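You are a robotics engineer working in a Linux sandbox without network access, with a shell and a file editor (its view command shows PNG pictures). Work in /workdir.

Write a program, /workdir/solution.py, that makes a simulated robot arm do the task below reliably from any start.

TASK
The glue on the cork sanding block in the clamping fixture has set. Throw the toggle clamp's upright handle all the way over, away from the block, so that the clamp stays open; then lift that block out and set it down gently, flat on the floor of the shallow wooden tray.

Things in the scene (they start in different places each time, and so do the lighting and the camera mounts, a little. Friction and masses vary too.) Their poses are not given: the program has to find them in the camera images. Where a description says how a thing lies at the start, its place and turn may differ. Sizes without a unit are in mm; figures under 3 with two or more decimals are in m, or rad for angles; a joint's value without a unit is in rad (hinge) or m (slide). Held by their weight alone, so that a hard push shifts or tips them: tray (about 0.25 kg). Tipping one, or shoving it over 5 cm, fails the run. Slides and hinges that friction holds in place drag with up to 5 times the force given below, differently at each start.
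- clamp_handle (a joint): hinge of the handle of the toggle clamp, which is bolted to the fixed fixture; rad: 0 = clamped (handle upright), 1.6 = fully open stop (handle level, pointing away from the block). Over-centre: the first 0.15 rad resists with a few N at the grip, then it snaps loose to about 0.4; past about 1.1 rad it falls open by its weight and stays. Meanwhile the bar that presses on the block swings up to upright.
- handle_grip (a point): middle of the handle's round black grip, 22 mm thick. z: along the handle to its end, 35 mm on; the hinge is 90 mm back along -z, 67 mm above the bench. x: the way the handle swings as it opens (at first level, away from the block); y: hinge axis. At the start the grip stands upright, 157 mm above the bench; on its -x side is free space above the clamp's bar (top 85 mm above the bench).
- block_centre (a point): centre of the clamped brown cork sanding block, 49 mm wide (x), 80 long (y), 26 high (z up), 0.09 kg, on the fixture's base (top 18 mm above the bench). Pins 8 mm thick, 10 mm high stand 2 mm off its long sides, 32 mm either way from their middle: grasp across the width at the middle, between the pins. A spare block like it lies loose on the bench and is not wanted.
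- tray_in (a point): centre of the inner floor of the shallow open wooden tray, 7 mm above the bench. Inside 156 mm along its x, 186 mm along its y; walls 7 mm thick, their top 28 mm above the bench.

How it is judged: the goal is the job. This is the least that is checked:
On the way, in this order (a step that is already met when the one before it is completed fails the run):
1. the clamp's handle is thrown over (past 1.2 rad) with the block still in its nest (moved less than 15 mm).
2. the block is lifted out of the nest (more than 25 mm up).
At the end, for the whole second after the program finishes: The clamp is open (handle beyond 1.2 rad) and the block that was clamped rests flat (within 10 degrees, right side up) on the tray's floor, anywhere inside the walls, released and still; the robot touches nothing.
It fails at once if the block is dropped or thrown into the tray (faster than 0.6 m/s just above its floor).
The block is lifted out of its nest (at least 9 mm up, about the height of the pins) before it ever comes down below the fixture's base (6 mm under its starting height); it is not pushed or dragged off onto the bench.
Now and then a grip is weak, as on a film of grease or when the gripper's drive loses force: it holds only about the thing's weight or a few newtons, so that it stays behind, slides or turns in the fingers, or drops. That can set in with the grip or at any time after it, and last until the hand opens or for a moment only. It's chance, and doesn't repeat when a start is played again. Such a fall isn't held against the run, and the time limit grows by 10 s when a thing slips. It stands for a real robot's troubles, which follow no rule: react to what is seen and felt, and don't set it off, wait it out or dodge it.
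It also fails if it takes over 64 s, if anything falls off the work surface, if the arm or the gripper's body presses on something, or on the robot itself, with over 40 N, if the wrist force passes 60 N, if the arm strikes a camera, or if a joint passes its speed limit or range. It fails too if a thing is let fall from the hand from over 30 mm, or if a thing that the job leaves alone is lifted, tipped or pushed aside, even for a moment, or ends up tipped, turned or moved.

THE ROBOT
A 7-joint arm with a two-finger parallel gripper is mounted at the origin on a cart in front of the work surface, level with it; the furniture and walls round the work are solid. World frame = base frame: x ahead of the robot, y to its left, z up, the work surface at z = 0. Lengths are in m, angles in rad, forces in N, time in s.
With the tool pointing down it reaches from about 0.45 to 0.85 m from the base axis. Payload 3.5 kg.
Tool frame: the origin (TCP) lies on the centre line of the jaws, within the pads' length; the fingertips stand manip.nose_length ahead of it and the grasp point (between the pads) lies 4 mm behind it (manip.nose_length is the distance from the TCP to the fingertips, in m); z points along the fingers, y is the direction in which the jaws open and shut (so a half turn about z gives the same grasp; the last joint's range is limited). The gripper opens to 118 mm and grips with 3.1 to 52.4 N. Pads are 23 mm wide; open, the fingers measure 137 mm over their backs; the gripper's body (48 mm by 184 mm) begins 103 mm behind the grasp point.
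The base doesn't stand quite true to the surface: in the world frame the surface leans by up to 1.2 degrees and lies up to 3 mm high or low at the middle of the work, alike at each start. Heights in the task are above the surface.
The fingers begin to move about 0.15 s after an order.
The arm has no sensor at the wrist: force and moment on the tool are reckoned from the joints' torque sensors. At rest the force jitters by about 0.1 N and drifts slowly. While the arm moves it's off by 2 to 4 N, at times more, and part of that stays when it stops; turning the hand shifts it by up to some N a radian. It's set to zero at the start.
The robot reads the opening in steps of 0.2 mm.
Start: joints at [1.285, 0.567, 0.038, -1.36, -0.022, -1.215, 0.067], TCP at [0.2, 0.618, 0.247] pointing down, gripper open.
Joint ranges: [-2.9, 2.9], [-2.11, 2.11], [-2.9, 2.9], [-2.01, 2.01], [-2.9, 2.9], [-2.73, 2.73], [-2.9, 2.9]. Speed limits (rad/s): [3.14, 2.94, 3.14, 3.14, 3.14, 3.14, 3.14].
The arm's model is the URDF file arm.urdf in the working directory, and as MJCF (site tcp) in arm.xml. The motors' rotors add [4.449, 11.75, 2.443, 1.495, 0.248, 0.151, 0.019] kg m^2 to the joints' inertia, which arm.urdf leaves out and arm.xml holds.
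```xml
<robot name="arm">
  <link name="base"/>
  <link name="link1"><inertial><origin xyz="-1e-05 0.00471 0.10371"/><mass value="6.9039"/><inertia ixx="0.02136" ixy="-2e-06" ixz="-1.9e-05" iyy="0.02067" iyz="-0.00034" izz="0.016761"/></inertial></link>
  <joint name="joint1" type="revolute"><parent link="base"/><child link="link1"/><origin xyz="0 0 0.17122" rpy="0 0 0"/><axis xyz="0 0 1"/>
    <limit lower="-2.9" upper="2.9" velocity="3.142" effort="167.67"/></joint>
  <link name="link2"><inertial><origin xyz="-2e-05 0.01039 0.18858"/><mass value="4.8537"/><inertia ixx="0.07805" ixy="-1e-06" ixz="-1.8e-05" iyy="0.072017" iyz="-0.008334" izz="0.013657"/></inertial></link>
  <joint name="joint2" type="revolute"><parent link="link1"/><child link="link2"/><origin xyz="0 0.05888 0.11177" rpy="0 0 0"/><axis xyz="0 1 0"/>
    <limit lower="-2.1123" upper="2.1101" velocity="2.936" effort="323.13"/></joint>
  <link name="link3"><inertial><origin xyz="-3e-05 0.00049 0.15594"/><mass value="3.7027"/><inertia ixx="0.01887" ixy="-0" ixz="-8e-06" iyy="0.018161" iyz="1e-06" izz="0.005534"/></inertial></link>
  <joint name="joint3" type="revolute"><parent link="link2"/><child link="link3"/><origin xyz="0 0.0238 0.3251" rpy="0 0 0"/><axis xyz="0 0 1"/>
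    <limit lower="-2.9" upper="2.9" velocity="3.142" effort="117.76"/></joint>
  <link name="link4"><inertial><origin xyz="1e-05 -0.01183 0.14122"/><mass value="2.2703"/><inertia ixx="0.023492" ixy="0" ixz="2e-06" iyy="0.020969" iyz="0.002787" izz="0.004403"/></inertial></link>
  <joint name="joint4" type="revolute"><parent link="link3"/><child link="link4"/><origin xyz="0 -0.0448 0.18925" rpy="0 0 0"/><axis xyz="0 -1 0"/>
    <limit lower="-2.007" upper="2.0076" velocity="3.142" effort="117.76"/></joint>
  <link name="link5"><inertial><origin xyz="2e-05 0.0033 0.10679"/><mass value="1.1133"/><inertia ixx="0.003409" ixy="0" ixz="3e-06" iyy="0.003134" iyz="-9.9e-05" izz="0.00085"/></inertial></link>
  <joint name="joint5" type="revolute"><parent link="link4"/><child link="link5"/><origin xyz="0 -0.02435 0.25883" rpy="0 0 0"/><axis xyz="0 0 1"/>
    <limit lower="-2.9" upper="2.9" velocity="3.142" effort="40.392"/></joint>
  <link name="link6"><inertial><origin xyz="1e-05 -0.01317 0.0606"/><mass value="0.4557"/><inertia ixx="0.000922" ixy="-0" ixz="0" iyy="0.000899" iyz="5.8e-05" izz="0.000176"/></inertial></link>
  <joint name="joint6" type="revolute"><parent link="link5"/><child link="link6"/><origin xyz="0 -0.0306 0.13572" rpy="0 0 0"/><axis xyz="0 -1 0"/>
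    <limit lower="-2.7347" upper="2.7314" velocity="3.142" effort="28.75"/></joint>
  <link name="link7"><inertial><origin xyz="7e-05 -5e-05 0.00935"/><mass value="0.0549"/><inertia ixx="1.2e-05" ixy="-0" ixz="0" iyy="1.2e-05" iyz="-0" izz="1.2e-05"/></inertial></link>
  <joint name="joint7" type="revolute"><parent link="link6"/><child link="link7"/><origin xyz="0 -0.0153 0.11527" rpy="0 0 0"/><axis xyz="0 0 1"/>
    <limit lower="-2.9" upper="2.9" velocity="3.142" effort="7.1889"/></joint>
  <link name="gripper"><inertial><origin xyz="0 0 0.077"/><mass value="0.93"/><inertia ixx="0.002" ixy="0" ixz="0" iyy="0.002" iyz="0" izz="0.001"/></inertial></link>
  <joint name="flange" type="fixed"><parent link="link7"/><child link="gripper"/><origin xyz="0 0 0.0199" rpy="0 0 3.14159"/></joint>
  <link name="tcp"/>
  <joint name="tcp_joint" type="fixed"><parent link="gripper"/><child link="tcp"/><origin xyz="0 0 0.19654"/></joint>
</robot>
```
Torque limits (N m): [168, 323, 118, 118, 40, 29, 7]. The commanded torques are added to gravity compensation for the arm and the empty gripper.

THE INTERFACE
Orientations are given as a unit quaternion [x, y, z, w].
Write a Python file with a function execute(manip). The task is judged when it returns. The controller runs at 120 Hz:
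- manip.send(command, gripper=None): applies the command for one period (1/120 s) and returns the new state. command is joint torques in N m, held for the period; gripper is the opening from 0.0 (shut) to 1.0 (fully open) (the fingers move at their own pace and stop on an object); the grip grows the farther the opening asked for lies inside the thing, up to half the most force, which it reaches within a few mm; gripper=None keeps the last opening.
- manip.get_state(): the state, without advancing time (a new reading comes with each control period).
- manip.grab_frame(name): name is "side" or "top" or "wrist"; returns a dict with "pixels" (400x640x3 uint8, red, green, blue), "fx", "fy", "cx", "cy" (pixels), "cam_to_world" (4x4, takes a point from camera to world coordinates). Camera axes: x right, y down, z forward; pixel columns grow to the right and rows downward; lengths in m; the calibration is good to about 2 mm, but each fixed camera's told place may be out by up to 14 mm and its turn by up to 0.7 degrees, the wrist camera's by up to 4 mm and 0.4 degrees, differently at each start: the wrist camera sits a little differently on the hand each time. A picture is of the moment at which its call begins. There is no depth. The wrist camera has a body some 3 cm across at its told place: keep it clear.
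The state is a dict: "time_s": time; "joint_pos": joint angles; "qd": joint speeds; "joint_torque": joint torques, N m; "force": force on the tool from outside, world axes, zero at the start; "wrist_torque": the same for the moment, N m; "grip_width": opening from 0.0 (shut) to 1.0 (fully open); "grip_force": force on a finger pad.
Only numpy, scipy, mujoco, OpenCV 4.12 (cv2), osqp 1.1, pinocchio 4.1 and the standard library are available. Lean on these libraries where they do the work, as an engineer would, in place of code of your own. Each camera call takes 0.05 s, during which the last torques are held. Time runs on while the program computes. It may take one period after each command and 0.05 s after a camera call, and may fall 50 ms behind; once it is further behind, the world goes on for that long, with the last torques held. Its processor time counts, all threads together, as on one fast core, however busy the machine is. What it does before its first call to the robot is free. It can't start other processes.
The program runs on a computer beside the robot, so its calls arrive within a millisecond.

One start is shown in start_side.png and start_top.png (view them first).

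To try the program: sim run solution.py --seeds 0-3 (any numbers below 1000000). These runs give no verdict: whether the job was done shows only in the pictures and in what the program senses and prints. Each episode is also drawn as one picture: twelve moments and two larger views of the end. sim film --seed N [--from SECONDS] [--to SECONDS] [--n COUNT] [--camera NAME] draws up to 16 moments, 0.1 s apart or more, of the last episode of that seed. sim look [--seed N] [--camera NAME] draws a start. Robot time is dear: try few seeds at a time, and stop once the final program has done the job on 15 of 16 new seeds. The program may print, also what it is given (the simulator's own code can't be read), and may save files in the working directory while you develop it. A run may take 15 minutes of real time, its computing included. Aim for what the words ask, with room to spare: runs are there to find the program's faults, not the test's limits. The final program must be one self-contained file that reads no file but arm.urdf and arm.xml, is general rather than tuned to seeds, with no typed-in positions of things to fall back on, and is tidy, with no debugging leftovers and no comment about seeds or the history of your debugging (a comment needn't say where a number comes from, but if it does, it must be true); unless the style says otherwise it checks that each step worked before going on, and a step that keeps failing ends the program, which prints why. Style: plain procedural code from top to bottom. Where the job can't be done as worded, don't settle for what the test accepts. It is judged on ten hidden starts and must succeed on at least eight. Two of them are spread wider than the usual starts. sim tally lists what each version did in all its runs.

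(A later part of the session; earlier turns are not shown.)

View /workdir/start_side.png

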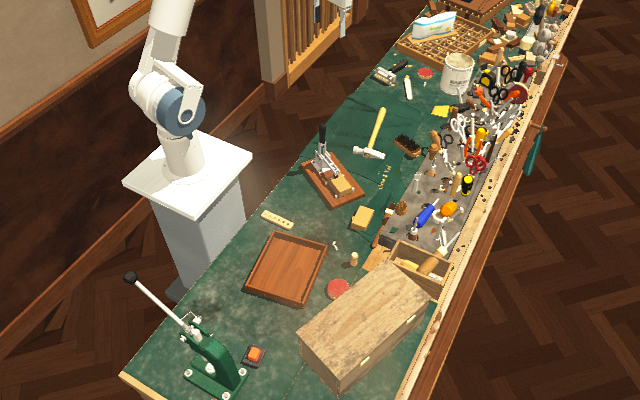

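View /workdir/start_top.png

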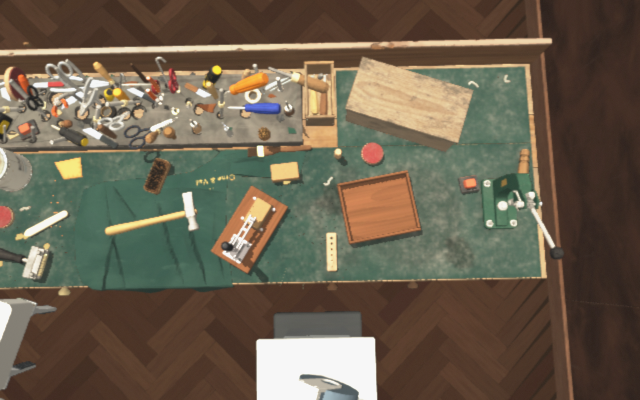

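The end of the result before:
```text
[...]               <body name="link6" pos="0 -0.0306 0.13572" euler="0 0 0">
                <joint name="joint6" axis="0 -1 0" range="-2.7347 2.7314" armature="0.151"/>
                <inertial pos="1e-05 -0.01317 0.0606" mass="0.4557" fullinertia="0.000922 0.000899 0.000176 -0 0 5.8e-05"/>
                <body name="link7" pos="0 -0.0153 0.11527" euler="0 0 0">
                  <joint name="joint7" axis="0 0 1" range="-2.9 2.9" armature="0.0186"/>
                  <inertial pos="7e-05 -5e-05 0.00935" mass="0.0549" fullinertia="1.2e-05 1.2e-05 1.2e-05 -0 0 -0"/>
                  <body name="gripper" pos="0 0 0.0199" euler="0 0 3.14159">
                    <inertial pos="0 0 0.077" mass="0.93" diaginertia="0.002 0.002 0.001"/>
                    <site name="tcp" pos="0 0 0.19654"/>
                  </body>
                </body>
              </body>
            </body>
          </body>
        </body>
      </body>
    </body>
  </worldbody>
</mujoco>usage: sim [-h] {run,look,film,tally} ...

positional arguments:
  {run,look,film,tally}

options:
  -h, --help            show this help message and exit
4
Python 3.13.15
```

```bash
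cd /workdir; sim run --help; sim look --help; sim film --help; for s in 1 2 3; do sim look --seed $s; done; ls pics
```

```text
usage: sim run [-h] [--seeds SEEDS] [--film] program

positional arguments:
  program

options:
  -h, --help     show this help message and exit
  --seeds SEEDS
  --film
usage: sim look [-h] [--seed SEED] [--camera CAMERA]

options:
  -h, --help       show this help message and exit
  --seed SEED
  --camera CAMERA
usage: sim film [-h] [--seed SEED] [--from START] [--to STOP] [--n N]
                [--camera CAMERA]

options:
  -h, --help       show this help message and exit
  --seed SEED
  --from START
  --to STOP
  --n N
  --camera CAMERA
picture: /workdir/pics/look_1.png
picture: /workdir/pics/look_2.png
picture: /workdir/pics/look_3.png
look_1.png
look_2.png
look_3.png
```

View /workdir/pics/look_1.png

View /workdir/pics/look_2.png

View /workdir/pics/look_3.png

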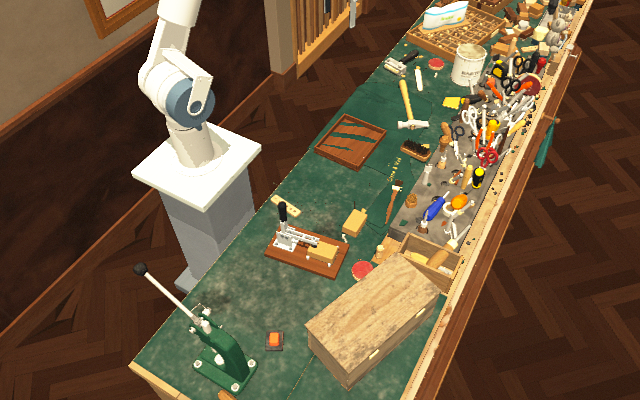

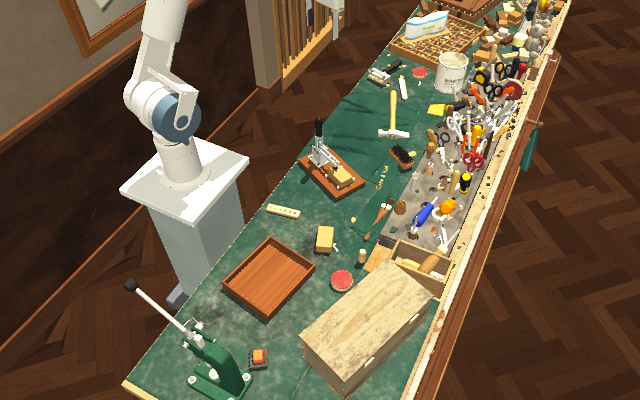

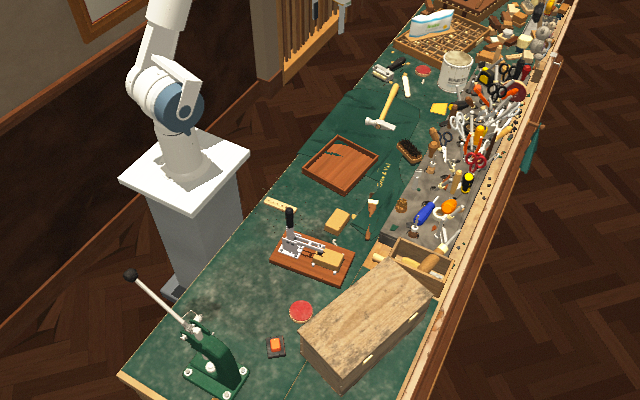

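```bash
cd /workdir; mkdir -p dev; for s in 1 2 3 4 5 6 7 8 9 10 11 12; do sim look --seed $s --camera top; ls -t pics | head -1 | xargs -I{} cp pics/{} dev/top_$s.png; done; sim look --seed 1 --camera wrist; ls pics
python3 -c "
import cv2,numpy as np
im=[cv2.imread(f'dev/top_{s}.png')[110:320,130:500] for s in range(1,13)]
m=np.vstack([np.hstack(im[i*3:i*3+3]) for i in range(4)])
cv2.imwrite('dev/m.png',cv2.resize(m,None,fx=1.6,fy=1.6,interpolation=cv2.INTER_CUBIC))"
```

View /workdir/dev/m.png

```text
picture: /workdir/pics/look_4.png
picture: /workdir/pics/look_5.png
picture: /workdir/pics/look_6.png
picture: /workdir/pics/look_7.png
picture: /workdir/pics/look_8.png
picture: /workdir/pics/look_9.png
picture: /workdir/pics/look_10.png
picture: /workdir/pics/look_11.png
picture: /workdir/pics/look_12.png
picture: /workdir/pics/look_13.png
picture: /workdir/pics/look_14.png
picture: /workdir/pics/look_15.png
picture: /workdir/pics/look_16.png
look_1.png
look_10.png
look_11.png
look_12.png
look_13.png
look_14.png
look_15.png
look_16.png
look_2.png
look_3.png
look_4.png
look_5.png
look_6.png
look_7.png
look_8.png
look_9.png
```

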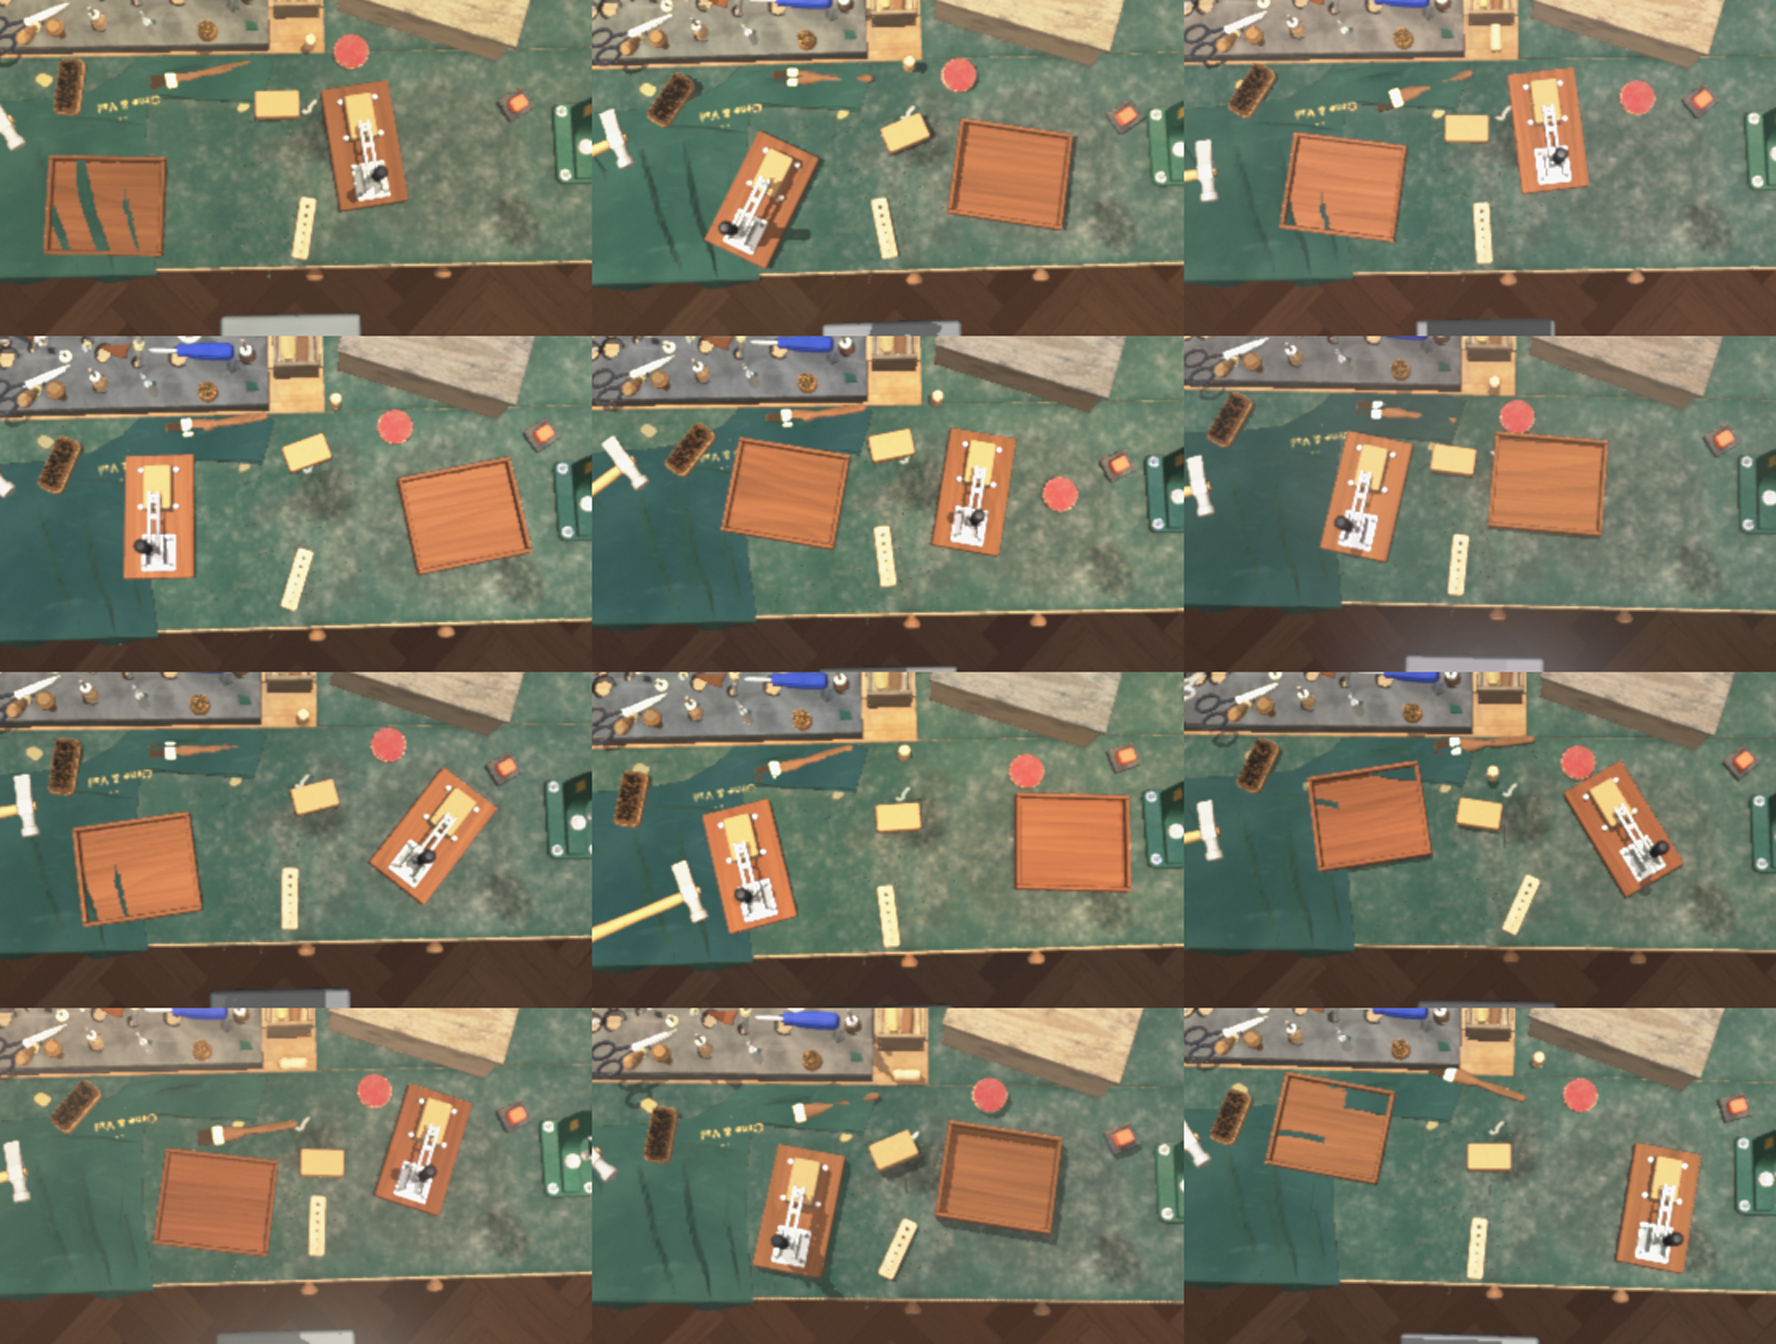

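View /workdir/pics/look_16.png

```bash
cd /workdir; cat > dev/p0.py <<'E'
import numpy as np, pickle, time, mujoco
def execute(manip):
    np.set_printoptions(precision=4,suppress=True,linewidth=150)
    s=manip.get_state(); print(s, manip.nose_length, [a for a in dir(manip) if a[0]!='_'])
    m=mujoco.MjModel.from_xml_path('arm.xml'); d=mujoco.MjData(m); d.qpos[:]=s['joint_pos']; mujoco.mj_forward(m,d)
    T=np.eye(4); T[:3,:3]=d.site_xmat[0].reshape(3,3); T[:3,3]=d.site_xpos[0]; print(T)
    out={}
    for n in ('top','side','wrist'):
        f=manip.grab_frame(n); out[n]=f
        print(n,{k:v for k,v in f.items() if k!='pixels'})
    print(np.linalg.inv(T)@np.array(f['cam_to_world']))
    print(manip.get_state())
    pickle.dump(out,open('dev/f0.pkl','wb'))
E
sim run dev/p0.py --seeds 1
```

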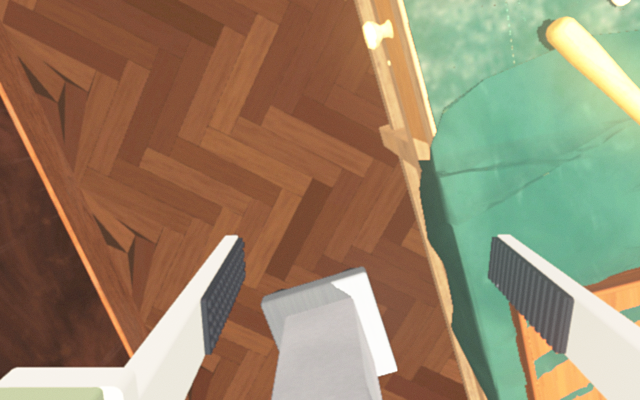

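```text
seed 1: ran (1.45 s)
  peaks (forces smoothed over 0.04 s; joint_speed as a share of its limit): {'wrist_N': 0.05, 'joint_speed': 0.0}
  printed:
    {'time_s': 0.0, 'joint_pos': array([ 1.2848,  0.5674,  0.0386, -1.3606, -0.022 , -1.2153,  0.067 ]), 'qd': array([-0.0024, -0.0001,  0.003 ,  0.0023,  0.0016,  0.0022,  0.0012]), 'joint_torque': array([ -0.343 , -38.638 ,  -1.6381,  12.0118,  -0.5383,   0.0574,   0.0502]), 'force': array([0., 0., 0.]), 'wrist_torque': array([ 0.0041, -0.0093,  0.0027]), 'grip_force': 0.0, 'grip_width': 0.9991519674355495} 0.008 ['IKError', 'get_state', 'grab_frame', 'nose_length', 'send']
    [[ 0.3077  0.9515 -0.0004  0.1999]
     [ 0.9515 -0.3077 -0.0013  0.6182]
     [-0.0013 -0.     -1.      0.2458]
     [ 0.      0.      0.      1.    ]]
    top {'fx': 507.2314849505148, 'fy': 507.2314849505148, 'cx': 317.14002313225615, 'cy': 204.6769876286222, 'cam_to_world': array([[-0.0188, -0.9934,  0.1134,  0.3315],
           [-0.9997,  0.0171, -0.016 ,  0.015 ],
           [ 0.014 , -0.1137, -0.9934,  1.4136],
           [ 0.    ,  0.    ,  0.    ,  1.    ]])}
    side {'fx': 494.06735682798274, 'fy': 494.06735682798274, 'cx': 319.6882794995417, 'cy': 201.61261351258355, 'cam_to_world': array([[ 0.8663,  0.3763, -0.3285,  0.956 ],
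           [ 0.4988, -0.6863,  0.5293, -0.7733],
           [-0.0263, -0.6224, -0.7823,  1.1909],
           [ 0.    ,  0.    ,  0.    ,  1.    ]])}
    wrist {'fx': 405.59922343819744, 'fy': 405.59922343819744, 'cx': 324.16611116524507, 'cy': 197.2492102691199, 'cam_to_world': array([[ 0.9515, -0.2979, -0.0767,  0.2009],
           [-0.3077, -0.9218, -0.2359,  0.6953],
           [-0.0005,  0.248 , -0.9688,  0.4229],
           [ 0.    ,  0.    ,  0.    ,  1.    ]])}
    [[-0.     -0.9691 -0.2467  0.0734]
     [ 1.      0.0001 -0.0004 -0.0227]
     [ 0.0004 -0.2467  0.9691 -0.1773]
     [ 0.      0.      0.      1.    ]]
    {'time_s': 0.15, 'joint_pos': array([ 1.2848,  0.5674,  0.0386, -1.3606, -0.022 , -1.2153,  0.067 ]), 'qd': array([ 0.0009,  0.0026,  0.0019, -0.0004,  0.0006,  0.0014,  0.0006]), 'joint_torque': array([ -0.3253, -38.7698,  -1.6875,  11.9664,  -0.5285,   0.0632,   0.044 ]), 'force': array([-0.0293, -0.0283,  0.0451]), 'wrist_torque': array([-0.0034, -0.0085, -0.0015]), 'grip_force': 0.0, 'grip_width': 0.9991519674355495}
1 run
```

```bash
cd /workdir; cat > dev/t1.py <<'E'
import pickle,cv2,numpy as np
f=pickle.load(open('dev/f0.pkl','rb'))['top']
def rect(f,z,x0,x1,y0,y1,res):
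    T=np.linalg.inv(f['cam_to_world']);K=np.array([[f['fx'],0,f['cx']],[0,f['fy'],f['cy']],[0,0,1]])
    A=np.array([[0,-res,x1],[-res,0,y1],[0,0,z],[0,0,1]])
    H=K@T[:3]@A
    return cv2.warpPerspective(f['pixels'],H,(int((y1-y0)/res),int((x1-x0)/res)),flags=cv2.INTER_CUBIC|cv2.WARP_INVERSE_MAP)
im=rect(f,0.018,0.3,1.0,-0.6,0.6,0.001)[...,::-1].copy()
for i in range(0,1200,100): cv2.line(im,(i,0),(i,700),(255,255,255),1)
for i in range(0,700,100): cv2.line(im,(0,i),(1200,i),(255,255,255),1)
cv2.imwrite('dev/m.png',im)
E
python3 dev/t1.py
cat > dev/t2.py <<'E'
import mujoco,numpy as np
from scipy.spatial.transform import Rotation as Ro
np.set_printoptions(precision=3,suppress=True)
m=mujoco.MjModel.from_xml_path('arm.xml'); d=mujoco.MjData(m)
def ik(p,R):
    q=np.array([0,.5,0,-1.4,0,-1.2,0.])
    for i in range(200):
        d.qpos[:]=q;mujoco.mj_kinematics(m,d);mujoco.mj_comPos(m,d)
        J=np.zeros((6,7));mujoco.mj_jacSite(m,d,J[:3],J[3:],0)
        e=np.r_[p-d.site_xpos[0],Ro.from_matrix(R@d.site_xmat[0].reshape(3,3).T).as_rotvec()]
        q+=.3*J.T@np.linalg.solve(J@J.T+1e-4*np.eye(6),e)
    return q
for r,z in((.45,.03),(.4,.03),(.35,.09),(.3,.09),(.4,.16),(.45,.16),(.45,.25),(.5,.3),(.8,.03),(.8,.25)):
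  for t in (0,.3,.5):
    print(r,z,t,ik(np.array([r,0,z]),Ro.from_euler('y',t).as_matrix()@np.diag([1,-1,-1.])))
E
python3 dev/t2.py
```

View /workdir/dev/m.png

```text
0.45 0.03 0 [ 0.116  0.58  -0.059 -2.104  0.073 -0.459  0.001]
0.45 0.03 0.3 [ 0.073  0.703 -0.02  -1.855  0.038 -0.884  0.027]
0.45 0.03 0.5 [ 0.046  0.808  0.011 -1.691  0.021 -1.142  0.042]
0.4 0.03 0 [ 0.131  0.534 -0.066 -2.229  0.091 -0.381 -0.01 ]
0.4 0.03 0.3 [ 0.09   0.652 -0.035 -1.989  0.054 -0.801  0.016]
0.4 0.03 0.5 [ 0.062  0.756 -0.007 -1.833  0.036 -1.052  0.03 ]
0.35 0.09 0 [ 0.175  0.345 -0.101 -2.306  0.072 -0.493  0.017]
0.35 0.09 0.3 [ 0.117  0.488 -0.059 -2.085  0.059 -0.87   0.015]
0.35 0.09 0.5 [ 0.085  0.601 -0.03  -1.946  0.049 -1.095  0.022]
0.3 0.09 0 [ 0.204  0.284 -0.114 -2.421  0.075 -0.439  0.027]
0.3 0.09 0.3 [ 0.138  0.431 -0.073 -2.207  0.07  -0.805  0.012]
0.3 0.09 0.5 [ 0.104  0.548 -0.046 -2.074  0.061 -1.02   0.014]
0.4 0.16 0 [ 0.16   0.274 -0.095 -2.118  0.038 -0.752  0.041]
0.4 0.16 0.3 [ 0.101  0.437 -0.048 -1.899  0.04  -1.106  0.031]
0.4 0.16 0.5 [ 0.07   0.556 -0.017 -1.764  0.035 -1.322  0.035]
0.45 0.16 0 [ 0.133  0.348 -0.078 -2.     0.037 -0.794  0.034]
0.45 0.16 0.3 [ 0.079  0.508 -0.028 -1.769  0.032 -1.164  0.035]
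0.45 0.16 0.5 [ 0.05   0.626  0.005 -1.623  0.024 -1.392  0.044]
0.45 0.25 0 [ 0.132  0.23  -0.072 -1.882  0.019 -1.03   0.052]
0.45 0.25 0.3 [ 0.076  0.406 -0.024 -1.663  0.026 -1.372  0.044]
0.45 0.25 0.5 [ 0.048  0.529  0.008 -1.529  0.023 -1.583  0.05 ]
0.5 0.3 0 [ 0.101  0.27  -0.046 -1.685  0.013 -1.187  0.051]
0.5 0.3 0.3 [ 0.05   0.45   0.006 -1.452  0.014 -1.539  0.053]
0.5 0.3 0.5 [ 0.025  0.575  0.041 -1.307  0.009 -1.759  0.065]
0.8 0.03 0 [ 0.004  1.036  0.086 -1.007 -0.083 -1.102  0.086]
0.8 0.03 0.3 [-0.002  1.331  0.234 -0.356 -0.204 -1.764  0.081]
0.8 0.03 0.5 [-0.025  1.419  1.647  0.062 -1.721 -2.162 -0.106]
0.8 0.25 0 [-0.004  0.884  0.131 -0.743 -0.101 -1.519  0.084]
0.8 0.25 0.3 [-0.26   1.2    1.835 -0.436 -1.579 -2.292  0.25 ]
0.8 0.25 0.5 [-0.156  1.16   1.716 -0.212 -1.626 -2.417  0.08 ]
```

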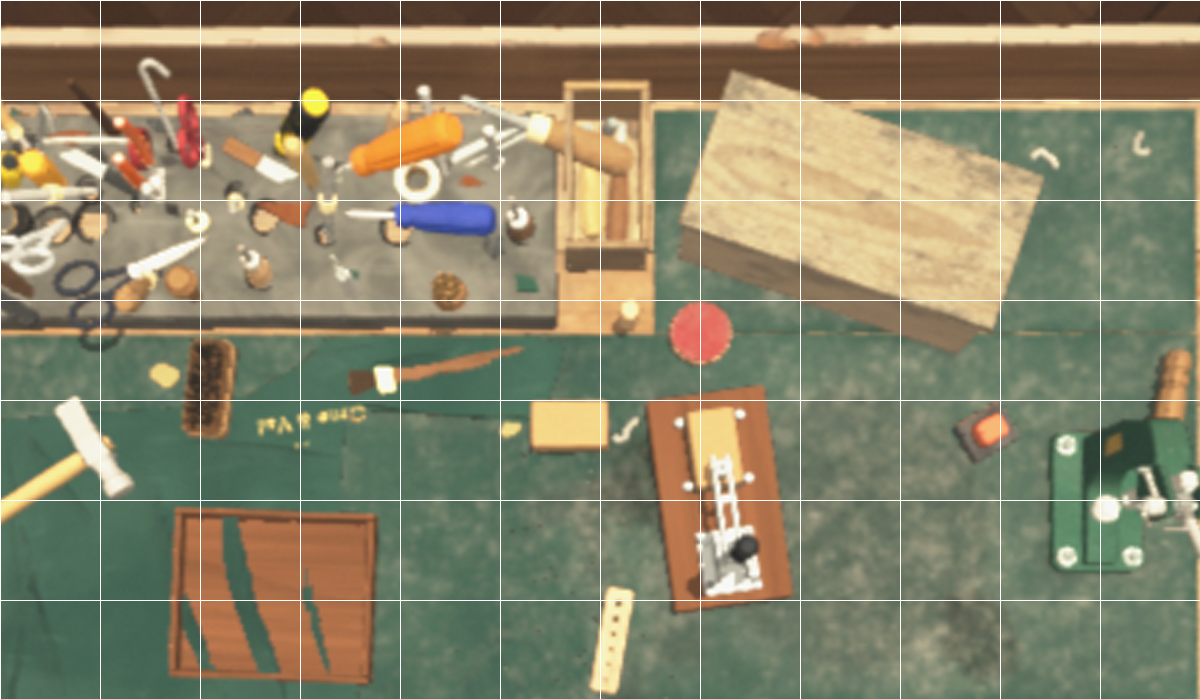

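```bash
cd /workdir; cat > dev/p1.py <<'E'
import numpy as np, pickle, time, mujoco
from scipy.spatial.transform import Rotation
DT=1/120
MODEL=mujoco.MjModel.from_xml_path('arm.xml'); DATA=mujoco.MjData(MODEL)
LOG=[]
def fk(q):
    DATA.qpos[:]=q; mujoco.mj_kinematics(MODEL,DATA)
    return DATA.site_xpos[0].copy(), DATA.site_xmat[0].reshape(3,3).copy()
def ik(p,R,q):
    q=q.copy(); J=np.zeros((6,7))
    for i in range(60):
        pc,Rc=fk(q); mujoco.mj_comPos(MODEL,DATA); mujoco.mj_jacSite(MODEL,DATA,J[:3],J[3:],0)
        e=np.r_[p-pc,Rotation.from_matrix(R@Rc.T).as_rotvec()]
        if np.abs(e).max()<1e-5: break
        Jr=np.delete(J,2,1)
        dq=np.insert(Jr.T@np.linalg.solve(Jr@Jr.T+1e-5*np.eye(6),e),2,0)
        q+=dq*min(1,.3/np.abs(dq).max())
    return q
def tool(yaw,tilt): return Rotation.from_euler('ZY',[yaw,tilt]).as_matrix()@np.diag([1,-1,-1.])
def step(r,q,qd=np.zeros(7),qdd=np.zeros(7)):
    s=r['s']; DATA.qpos[:]=s['joint_pos']; DATA.qvel[:]=qd; mujoco.mj_forward(MODEL,DATA)
    M=np.zeros((7,7)); mujoco.mj_fullM(MODEL,M,DATA.qM) if hasattr(DATA,'qM') else mujoco.mj_fullM(MODEL,DATA,M)
    e=q-s['joint_pos']; w=30
    r['i']+=M@e*w*w*5*DT
    tau=M@(qdd+w*w*e+1.7*w*(qd-s['qd']))+r['i']+DATA.qfrc_bias
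    r['s']=r['m'].send(tau,r['g']); r['q']=q
    LOG.append(np.r_[s['time_s'],q,e,r['i'],s['force'],qd,s['qd'],tau])
def movej(r,q1,T):
    q0=r['q']; n=int(T/DT)
    for k in range(1,n+1):
        t=k/n; step(r,q0+(q1-q0)*(10*t**3-15*t**4+6*t**5),(q1-q0)*30*t*t*(1-t)**2/T,(q1-q0)*60*t*(1-t)*(1-2*t)/T/T)
def execute(manip):
    MODEL.opt.gravity[:]=0
    s=manip.get_state(); r=dict(m=manip,s=s,q=s['joint_pos'].copy(),i=np.zeros(7),g=1.)
    out=[]
    for p,yaw,tilt,T in (([.5,.3,.28],.5,0,1.2),([.52,-.12,.28],.17,0,1.5),([.55,-.11,.24],.17,.3,1),([.52,-.02,.25],1.7,0,1.5),([.52,-.2,.25],-1.4,0,2.5),([.56,-.11,.13],.17,0.1,2)):
        if p[2]<.2: movej(r,ik(np.array([.56,-.11,.27]),tool(yaw,tilt),r['q']),T)
        q=ik(np.array(p),tool(yaw,tilt),r['q']); print(q.round(2))
        movej(r,q,T)
        for k in range(40): step(r,q)
        f=manip.grab_frame('wrist'); f['T']=fk(r['s']['joint_pos']); out.append(f)
    r['g']=0.05
    for k in range(200): step(r,q); LOG[-1][-1]=r['s']['grip_width']
    f=manip.grab_frame('wrist'); f['T']=fk(r['s']['joint_pos']); out.append(f)
    pickle.dump((out,np.array(LOG)),open('dev/f1.pkl','wb'))
E
python3 -c "
import mujoco;print(mujoco.__version__);print(mujoco.mj_fullM.__doc__)
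import matplotlib"; sim run dev/p1.py --seeds 1
```

```text
3.10.0
mj_fullM(m: mujoco._structs.MjModel, d: mujoco._structs.MjData, dst: typing.Annotated[numpy.typing.NDArray[numpy.float64], "[m, n]", "flags.writeable", "flags.c_contiguous"]) -> None

Convert sparse inertia matrix into full (i.e. dense) matrix.

seed 1: stopped at 0.00 s: the program stopped with an error, or used up its computing time (0.0 s)
  peaks (forces smoothed over 0.04 s; joint_speed as a share of its limit): {'wrist_N': 0.0, 'joint_speed': 0.0}
  printed:
    Traceback (most recent call last):
      File "/workdir/dev/p1.py", line 39, in execute
        movej(r,q,T)
        ~~~~~^^^^^^^
      File "/workdir/dev/p1.py", line 31, in movej
        t=k/n; step(r,q0+(q1-q0)*(10*t**3-15*t**4+6*t**5),(q1-q0)*30*t*t*(1-t)**2/T,(q1-q0)*60*t*(1-t)*(1-2*t)/T/T)
               ~~~~^^^^^^^^^^^^^^^^^^^^^^^^^^^^^^^^^^^^^^^^^^^^^^^^^^^^^^^^^^^^^^^^^^^^^^^^^^^^^^^^^^^^^^^^^^^^^^^^
      File "/workdir/dev/p1.py", line 22, in step
        M=np.zeros((7,7)); mujoco.mj_fullM(MODEL,M,DATA.qM) if hasattr(DATA,'qM') else mujoco.mj_fullM(MODEL,DATA,M)
                           ~~~~~~~~~~~~~~~^^^^^^^^^^^^^^^^^
    TypeError: mj_fullM(): incompatible function arguments. The following argument types are supported:
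        1. (m: mujoco._structs.MjModel, d: mujoco._structs.MjData, dst: typing.Annotated[numpy.typing.NDArray[numpy.float64], "[m, n]", "flags.writeable", "flags.c_contiguous"]) -> None
    
    Invoked with: <mujoco._structs.MjModel object at 0x7f1c9ea2e330>, array([[0., 0., 0., 0., 0., 0., 0.],
           [0., 0., 0., 0., 0., 0., 0.],
           [0., 0., 0., 0., 0., 0., 0.],
           [0., 0., 0., 0., 0., 0., 0.],
           [0., 0., 0., 0., 0., 0., 0.],
           [0., 0., 0., 0., 0., 0., 0.],
           [0., 0., 0., 0., 0., 0., 0.]]), array([ 6.30364310e+00,  1.47360857e+01, -2.20826544e-01,  3.01374274e+00,
            1.62988387e-01,  8.52439963e-01,  2.05295745e+00, -7.52097749e-04,
           -5.96521644e-01, -1.36129782e-03,  2.93546776e-01, -3.01784027e-02,
            1.08403327e-01,  3.40590301e-02,  1.39218251e-01,  1.98302081e-01,
           -3.70225308e-03,  7.88889420e-02,  2.42131606e-02,  2.11423971e-02,
            1.00821716e-02,  1.96120004e-02, -3.09253880e-07,  3.52742317e-04,
            2.01927929e-05, -8.52573759e-04, -3.80342882e-07, -1.00950152e-03])
    [ 0.57  0.42  0.04 -1.51 -0.02 -1.21  0.11]
1 run
Traceback (most recent call last):
  File "<string>", line 3, in <module>
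    import matplotlib
ModuleNotFoundError: No module named 'matplotlib'
```

```bash
cd /workdir; sed -i "s/mujoco.mj_fullM(MODEL,M,DATA.qM) if hasattr(DATA,'qM') else //" dev/p1.py; sim run dev/p1.py --seeds 1
cat > dev/t3.py <<'E'
import pickle,cv2,numpy as np
np.set_printoptions(precision=4,suppress=True,linewidth=200)
o,L=pickle.load(open('dev/f1.pkl','rb'))
im=[f['pixels'][...,::-1] for f in o[:6]]
cv2.imwrite('dev/m.png',np.vstack([np.hstack(im[i*2:i*2+2]) for i in range(3)]))
for l in L[:420:15]: print(l[0].round(2),l[8:15]*1000,l[15:22].round(2),l[22:25].round(1))
print(L[-200::10,-1])
E
python3 dev/t3.py
```

View /workdir/dev/m.png

```text
seed 1: ran (17.02 s)
  peaks (forces smoothed over 0.04 s; joint_speed as a share of its limit): {'wrist_N': 1.85, 'joint_speed': 0.66}
  printed:
    [ 0.57  0.42  0.04 -1.51 -0.02 -1.21  0.11]
    [-0.19  0.33  0.04 -1.65 -0.01 -1.16 -0.32]
    [-0.12  0.59  0.04 -1.39 -0.1  -1.46 -0.23]
    [-0.01  0.33  0.04 -1.73 -0.01 -1.08 -1.66]
    [-0.34  0.4   0.04 -1.63 -0.02 -1.11  1.11]
    [-0.15  0.6   0.04 -1.65 -0.06 -0.99 -0.25]
seed 1 drawn, picture: /workdir/pics/film_3_1.png
1 run
0.0 [-0.0024 -0.0005  0.     -0.0005  0.      0.      0.0001] [-0. -0. -0. -0. -0. -0.  0.] [0. 0. 0.]
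0.12 [-1.5317 -1.0898 -0.1434 -1.7364 -0.0069  0.0821  0.495 ] [-3.23 -3.24 -0.61 -0.49 -0.08 -0.03  0.  ] [-3.4  1.6 -0.5]
0.25 [-1.1264 -0.8888 -0.1637 -3.4153  0.335   0.4424  3.0833] [ -7.82 -11.01  -1.58  -4.    -0.13  -0.18   0.02] [-2.9  2.8 -0.4]
0.38 [-0.8647 -0.5024 -0.104  -1.7734  0.9554  1.2598  8.3245] [-11.16 -15.58  -2.28  -6.68  -0.08  -0.21   0.08] [-2.1  2.5 -1. ]
0.5 [-0.6971 -0.2223 -0.0497 -0.8407  1.8515  2.3577 15.1157] [-13.66 -17.73  -2.68  -7.9    0.1   -0.08   0.22] [-2.3  1.7  0.5]
0.62 [-0.5647 -0.0847  0.0551 -0.4823  2.8713  3.6575  8.5635] [-15.59 -18.72  -2.77  -8.48   0.46   0.22   0.35] [-1.2  1.   1.5]
0.75 [-0.2778 -0.0269  0.1303 -0.2424  3.85    4.8795  2.9375] [-16.66 -18.79  -2.55  -8.74   0.99   0.68   0.41] [-2.   0.6 -1.4]
0.88 [ 0.0946 -0.0091  0.1843 -0.0601  2.7315  4.3558  0.4219] [-16.5  -18.94  -2.02  -8.74   1.61   1.24   0.43] [-2.8  0.5 -0.3]
1.0 [ 0.481   0.0958  0.1852  0.1786  0.5799  1.3283 -0.4083] [-15.23 -18.45  -1.45  -8.58   1.87   1.53   0.43] [-4.1 -1.3  0.7]
1.12 [ 0.5968  0.0599  0.0987  0.231  -0.0416  0.2456 -0.5207] [-13.24 -17.93  -0.93  -8.31   1.95   1.61   0.42] [-2.   0.5 -0.6]
1.25 [ 0.5818  0.0811  0.0317  0.2405 -0.1389 -0.0111 -0.4519] [-11.33 -17.49  -0.58  -8.03   1.97   1.64   0.42] [-3.2  1.3  0.5]
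1.38 [ 0.5775  0.0937  0.0468  0.2458 -0.129  -0.1697 -0.4545] [ -9.44 -16.99  -0.27  -7.76   1.98   1.64   0.41] [-3.4  1.2  0.9]
1.5 [ 0.5762  0.0953  0.0328  0.2706 -0.126  -0.1527 -0.4727] [ -7.55 -16.44   0.03  -7.49   2.     1.64   0.4 ] [-3.5  1.1  1.1]
1.68 [-0.3319 -0.1236 -0.0171 -0.1205 -0.1521 -0.0386 -1.6058] [ -6.7  -16.26   0.18  -7.32   1.99   1.64   0.4 ] [-3.5  1.3  0.1]
1.8 [ -0.5246  -0.0028  -0.0418  -0.2838  -0.0791   1.0749 -11.9946] [ -8.37 -16.98  -0.11  -7.66   1.93   1.67   0.33] [-5.2  2.2 -1. ]
1.92 [ -0.5548  -0.0495  -0.0693  -0.1975   0.0937   0.0229 -32.9009] [-10.11 -17.    -0.42  -7.9    1.89   1.73   0.07] [-3.5  3.7  0.7]
2.05 [ -0.5327  -0.0253  -0.0109  -0.13     0.4121  -0.0753 -24.1539] [-11.86 -17.28  -0.7   -8.11   1.89   1.71  -0.26] [-3.1  1.  -1.1]
2.17 [ -0.4604  -0.0586  -0.0031  -0.1743   0.8502   0.096  -11.7425] [-13.47 -17.28  -0.9   -8.31   1.96   1.7   -0.45] [-3.9  1.6 -1.1]
2.3 [-0.4031 -0.0261  0.0546 -0.0914  1.3537  0.1183 -4.937 ] [-14.9  -17.54  -0.99  -8.45   2.11   1.7   -0.53] [-4.5  0.9  0.3]
2.42 [-0.1617 -0.0161  0.0828 -0.0524 -0.3879  0.0298 -1.6429] [-15.78 -17.69  -0.98  -8.52   2.15   1.71  -0.56] [-4.6  0.8  0.1]
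2.55 [ 0.0938  0.0413  0.121   0.0278 -0.4838 -0.0809  0.3747] [-15.86 -17.5   -0.84  -8.55   2.07   1.71  -0.57] [-3.8  0.6  0.2]
2.68 [ 0.192  -0.0153  0.131   0.1101 -0.1451 -0.1207  1.8367] [-15.38 -17.58  -0.58  -8.47   2.04   1.7   -0.56] [-4.3  1.  -0.7]
2.8 [ 0.4125  0.0423  0.1362  0.1461  0.1131 -0.2768  2.9299] [-14.32 -17.33  -0.22  -8.36   2.07   1.69  -0.53] [-4.9  1.  -0.7]
2.92 [ 0.5069  0.0462  0.1123  0.1464  0.2339 -0.2169  3.3884] [-12.76 -17.1    0.2   -8.22   2.14   1.67  -0.49] [-5.7  0.4 -1. ]
3.05 [ 0.4622  0.0335  0.071   0.133   0.2237 -0.2098  3.1122] [-11.13 -16.81   0.58  -8.07   2.22   1.66  -0.46] [-4.4  1.4  0.8]
3.18 [ 0.4383  0.0497  0.053   0.1145  0.239  -0.2005  3.0953] [ -9.72 -16.42   0.86  -7.97   2.29   1.65  -0.42] [-4.6  1.7  0.8]
3.3 [ 0.4446  0.0699  0.067   0.1164  0.2291 -0.2035  3.098 ] [ -8.32 -16.     1.13  -7.87   2.35   1.63  -0.39] [-4.7  1.6  0.7]
3.48 [ 0.4456  0.0604  0.047   0.1269 -1.3242 -0.2068  3.1249] [ -6.97 -15.59   1.39  -7.75   2.36   1.62  -0.36] [-4.9  1.3  1.1]
[0.9992 0.9992 0.9864 0.8642 0.7074 0.5452 0.3811 0.217  0.0857 0.0565 0.0511 0.0511 0.0492 0.0492 0.0492 0.0492 0.0492 0.0492 0.0492 0.0492]
```

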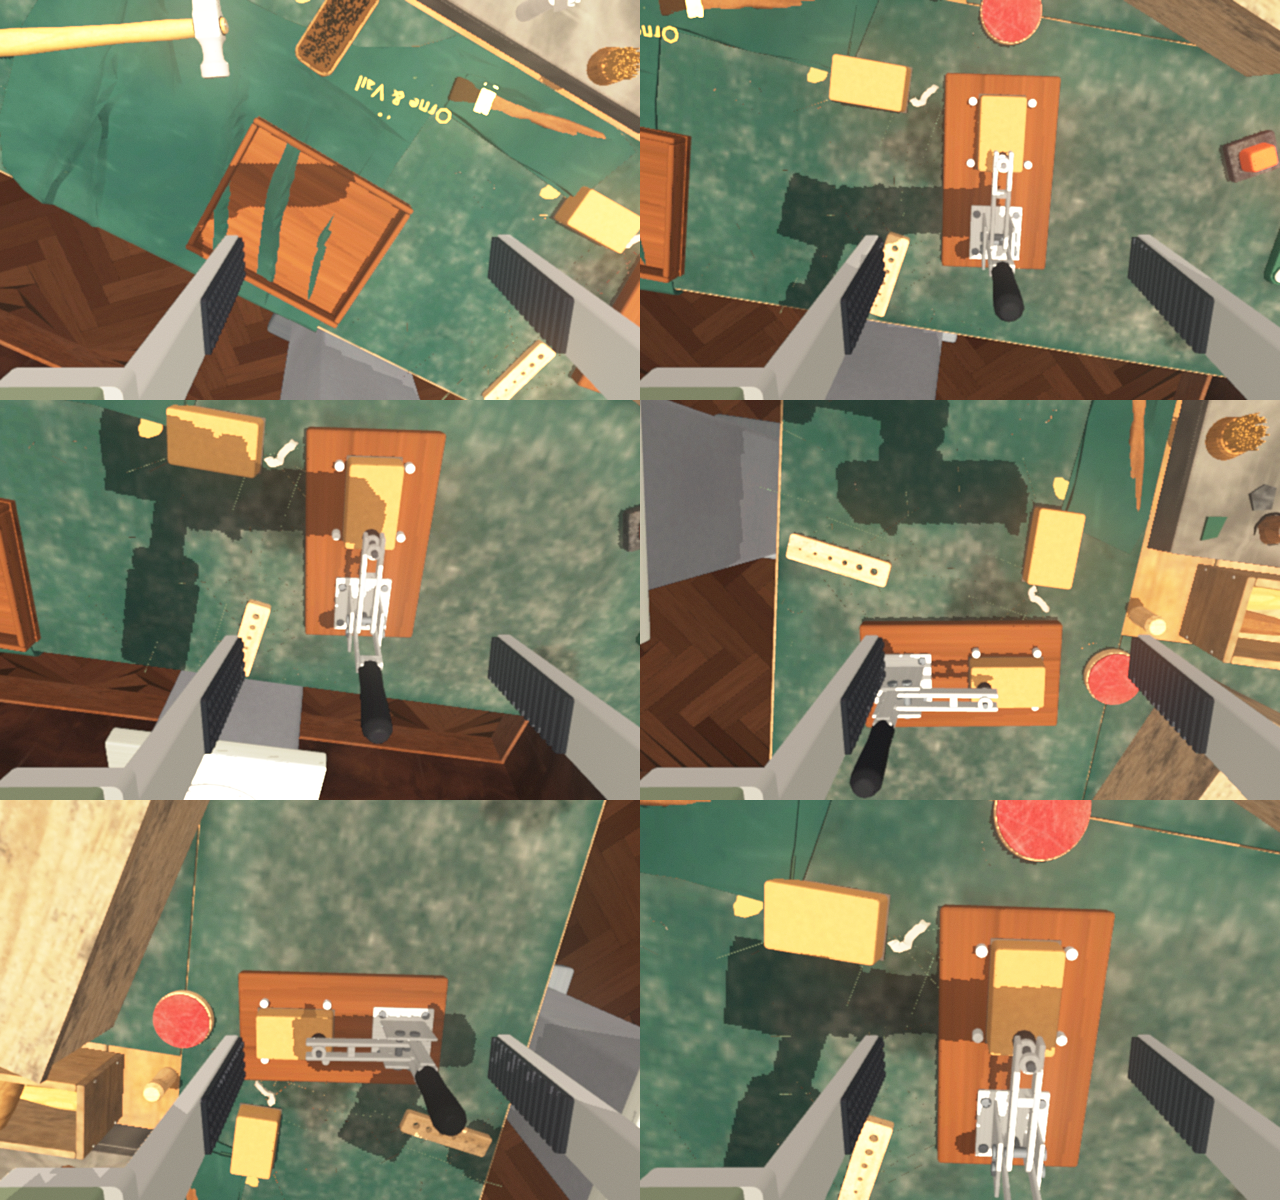

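```bash
cd /workdir; cat > dev/t4.py <<'E'
import pickle,cv2,numpy as np,mujoco
np.set_printoptions(precision=4,suppress=True,linewidth=200)
o,L=pickle.load(open('dev/f1.pkl','rb'))
def tri(obs):
    A=np.zeros((3,3));b=np.zeros(3);rs=[]
    for i,u,v in obs:
        f=o[i];T=f['cam_to_world'];u-=640*(i%2);v-=400*(i//2)
        d=T[:3,:3]@[(u-f['cx'])/f['fx'],(v-f['cy'])/f['fy'],1];d/=np.linalg.norm(d)
        P=np.eye(3)-np.outer(d,d);A+=P;b+=P@T[:3,3];rs.append((P,T[:3,3]))
    x=np.linalg.solve(A,b);return x,np.array([np.linalg.norm(P@(x-c)) for P,c in rs])
print('pinFL',tri([(1,972,101),(2,339,466),(3,1037,653),(5,981,951)]))
print('pinFR',tri([(1,1032,103),(2,410,468),(4,264,1004),(5,1072,954)]))
print('pinNL',tri([(1,971,163),(2,336,536),(3,976,653),(5,977,1036)]))
print('pinNR',tri([(1,1028,165),(2,401,538),(4,327,1005),(5,1061,1040)]))
print('spindle',tri([(1,1003,160),(2,373,543),(3,985,704),(4,319,1053),(5,1028,1058)]))
print('gripend',tri([(1,1009,306),(2,376,727),(3,866,781),(4,450,1117)]))
print('cNL',tri([(1,943,265),(2,305,634),(3,861,624),(4,446,1082),(5,938,1162)]))
print('cFR',tri([(1,1060,78),(2,445,433),(4,240,973),(5,1114,912)]))
m=mujoco.MjModel.from_xml_path('arm.xml'); d=mujoco.MjData(m);m.opt.gravity[:]=0
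L=L[:-200]
qd=L[:,25:32];tau=L[:,39:46];q=L[:,1:8]-L[:,8:15];v=L[:,32:39]
from scipy.signal import savgol_filter as sg
a=sg(v,15,2,deriv=1,delta=1/120,axis=0);r=[]
for i in range(len(L)):
    d.qpos[:]=q[i];d.qvel[:]=v[i];d.qacc[:]=a[i];mujoco.mj_inverse(m,d);r.append(tau[i]-d.qfrc_inverse)
r=np.array(r)
for j in range(7):
    k=abs(v[:,j])>.02
    A=np.c_[np.sign(v[k,j]),v[k,j],np.ones(k.sum())];x=np.linalg.lstsq(A,r[k,j])[0];print(j,k.sum(),x,np.std(A@x-r[k,j]))
cv2.imwrite('dev/m.png',np.hstack([cv2.resize(o[3]['pixels'][200:400,180:460,::-1],None,fx=3,fy=3,interpolation=cv2.INTER_CUBIC),cv2.resize(o[6]['pixels'][200:400,230:510,::-1],None,fx=3,fy=3,interpolation=cv2.INTER_CUBIC)]))
E
python3 dev/t4.py
```

View /workdir/dev/m.png

View /workdir/pics/film_3_1.png

```text
pinFL (array([ 0.5843, -0.0944,  0.0372]), array([0.0015, 0.0013, 0.0025, 0.0014]))
pinFR (array([ 0.5938, -0.1536,  0.037 ]), array([0.0023, 0.0003, 0.0025, 0.0002]))
pinNL (array([ 0.5218, -0.1037,  0.0361]), array([0.0013, 0.0009, 0.0022, 0.0022]))
pinNR (array([ 0.5313, -0.1627,  0.0372]), array([0.0023, 0.0006, 0.003 , 0.0007]))
spindle (array([ 0.5363, -0.131 ,  0.0834]), array([0.0006, 0.0044, 0.006 , 0.0008, 0.0014]))
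gripend (array([ 0.4488, -0.1428,  0.1924]), array([0.0013, 0.0018, 0.0023, 0.0025]))
cNL (array([ 0.3957, -0.0937,  0.0236]), array([0.0005, 0.0023, 0.0037, 0.0043, 0.0014]))
cFR (array([ 0.6237, -0.1783,  0.0234]), array([0.0027, 0.0006, 0.0022, 0.0003]))
0 966 [ 8.9686  7.9674 -0.0766] 0.5453034272524917
1 1042 [16.628  12.0091 -0.019 ] 1.2973190450668526
2 0 [0. 0. 0.] nan
3 1073 [7.8308 4.6113 0.0007] 0.2482586523373185
4 342 [ 2.0095  0.981  -0.0017] 0.048363880197363644
5 835 [1.6557 0.9336 0.0004] 0.04027890156300351
6 925 [ 0.415   0.3442 -0.0003] 0.011055443030835064
numpy/_core/_methods.py:222: RuntimeWarning: Degrees of freedom <= 0 for slice
  ret = _var(a, axis=axis, dtype=dtype, out=out, ddof=ddof,
numpy/_core/_methods.py:180: RuntimeWarning: invalid value encountered in divide
  arrmean = um.true_divide(arrmean, div, out=arrmean,
numpy/_core/_methods.py:214: RuntimeWarning: invalid value encountered in scalar divide
  ret = ret.dtype.type(ret / rcount)
```

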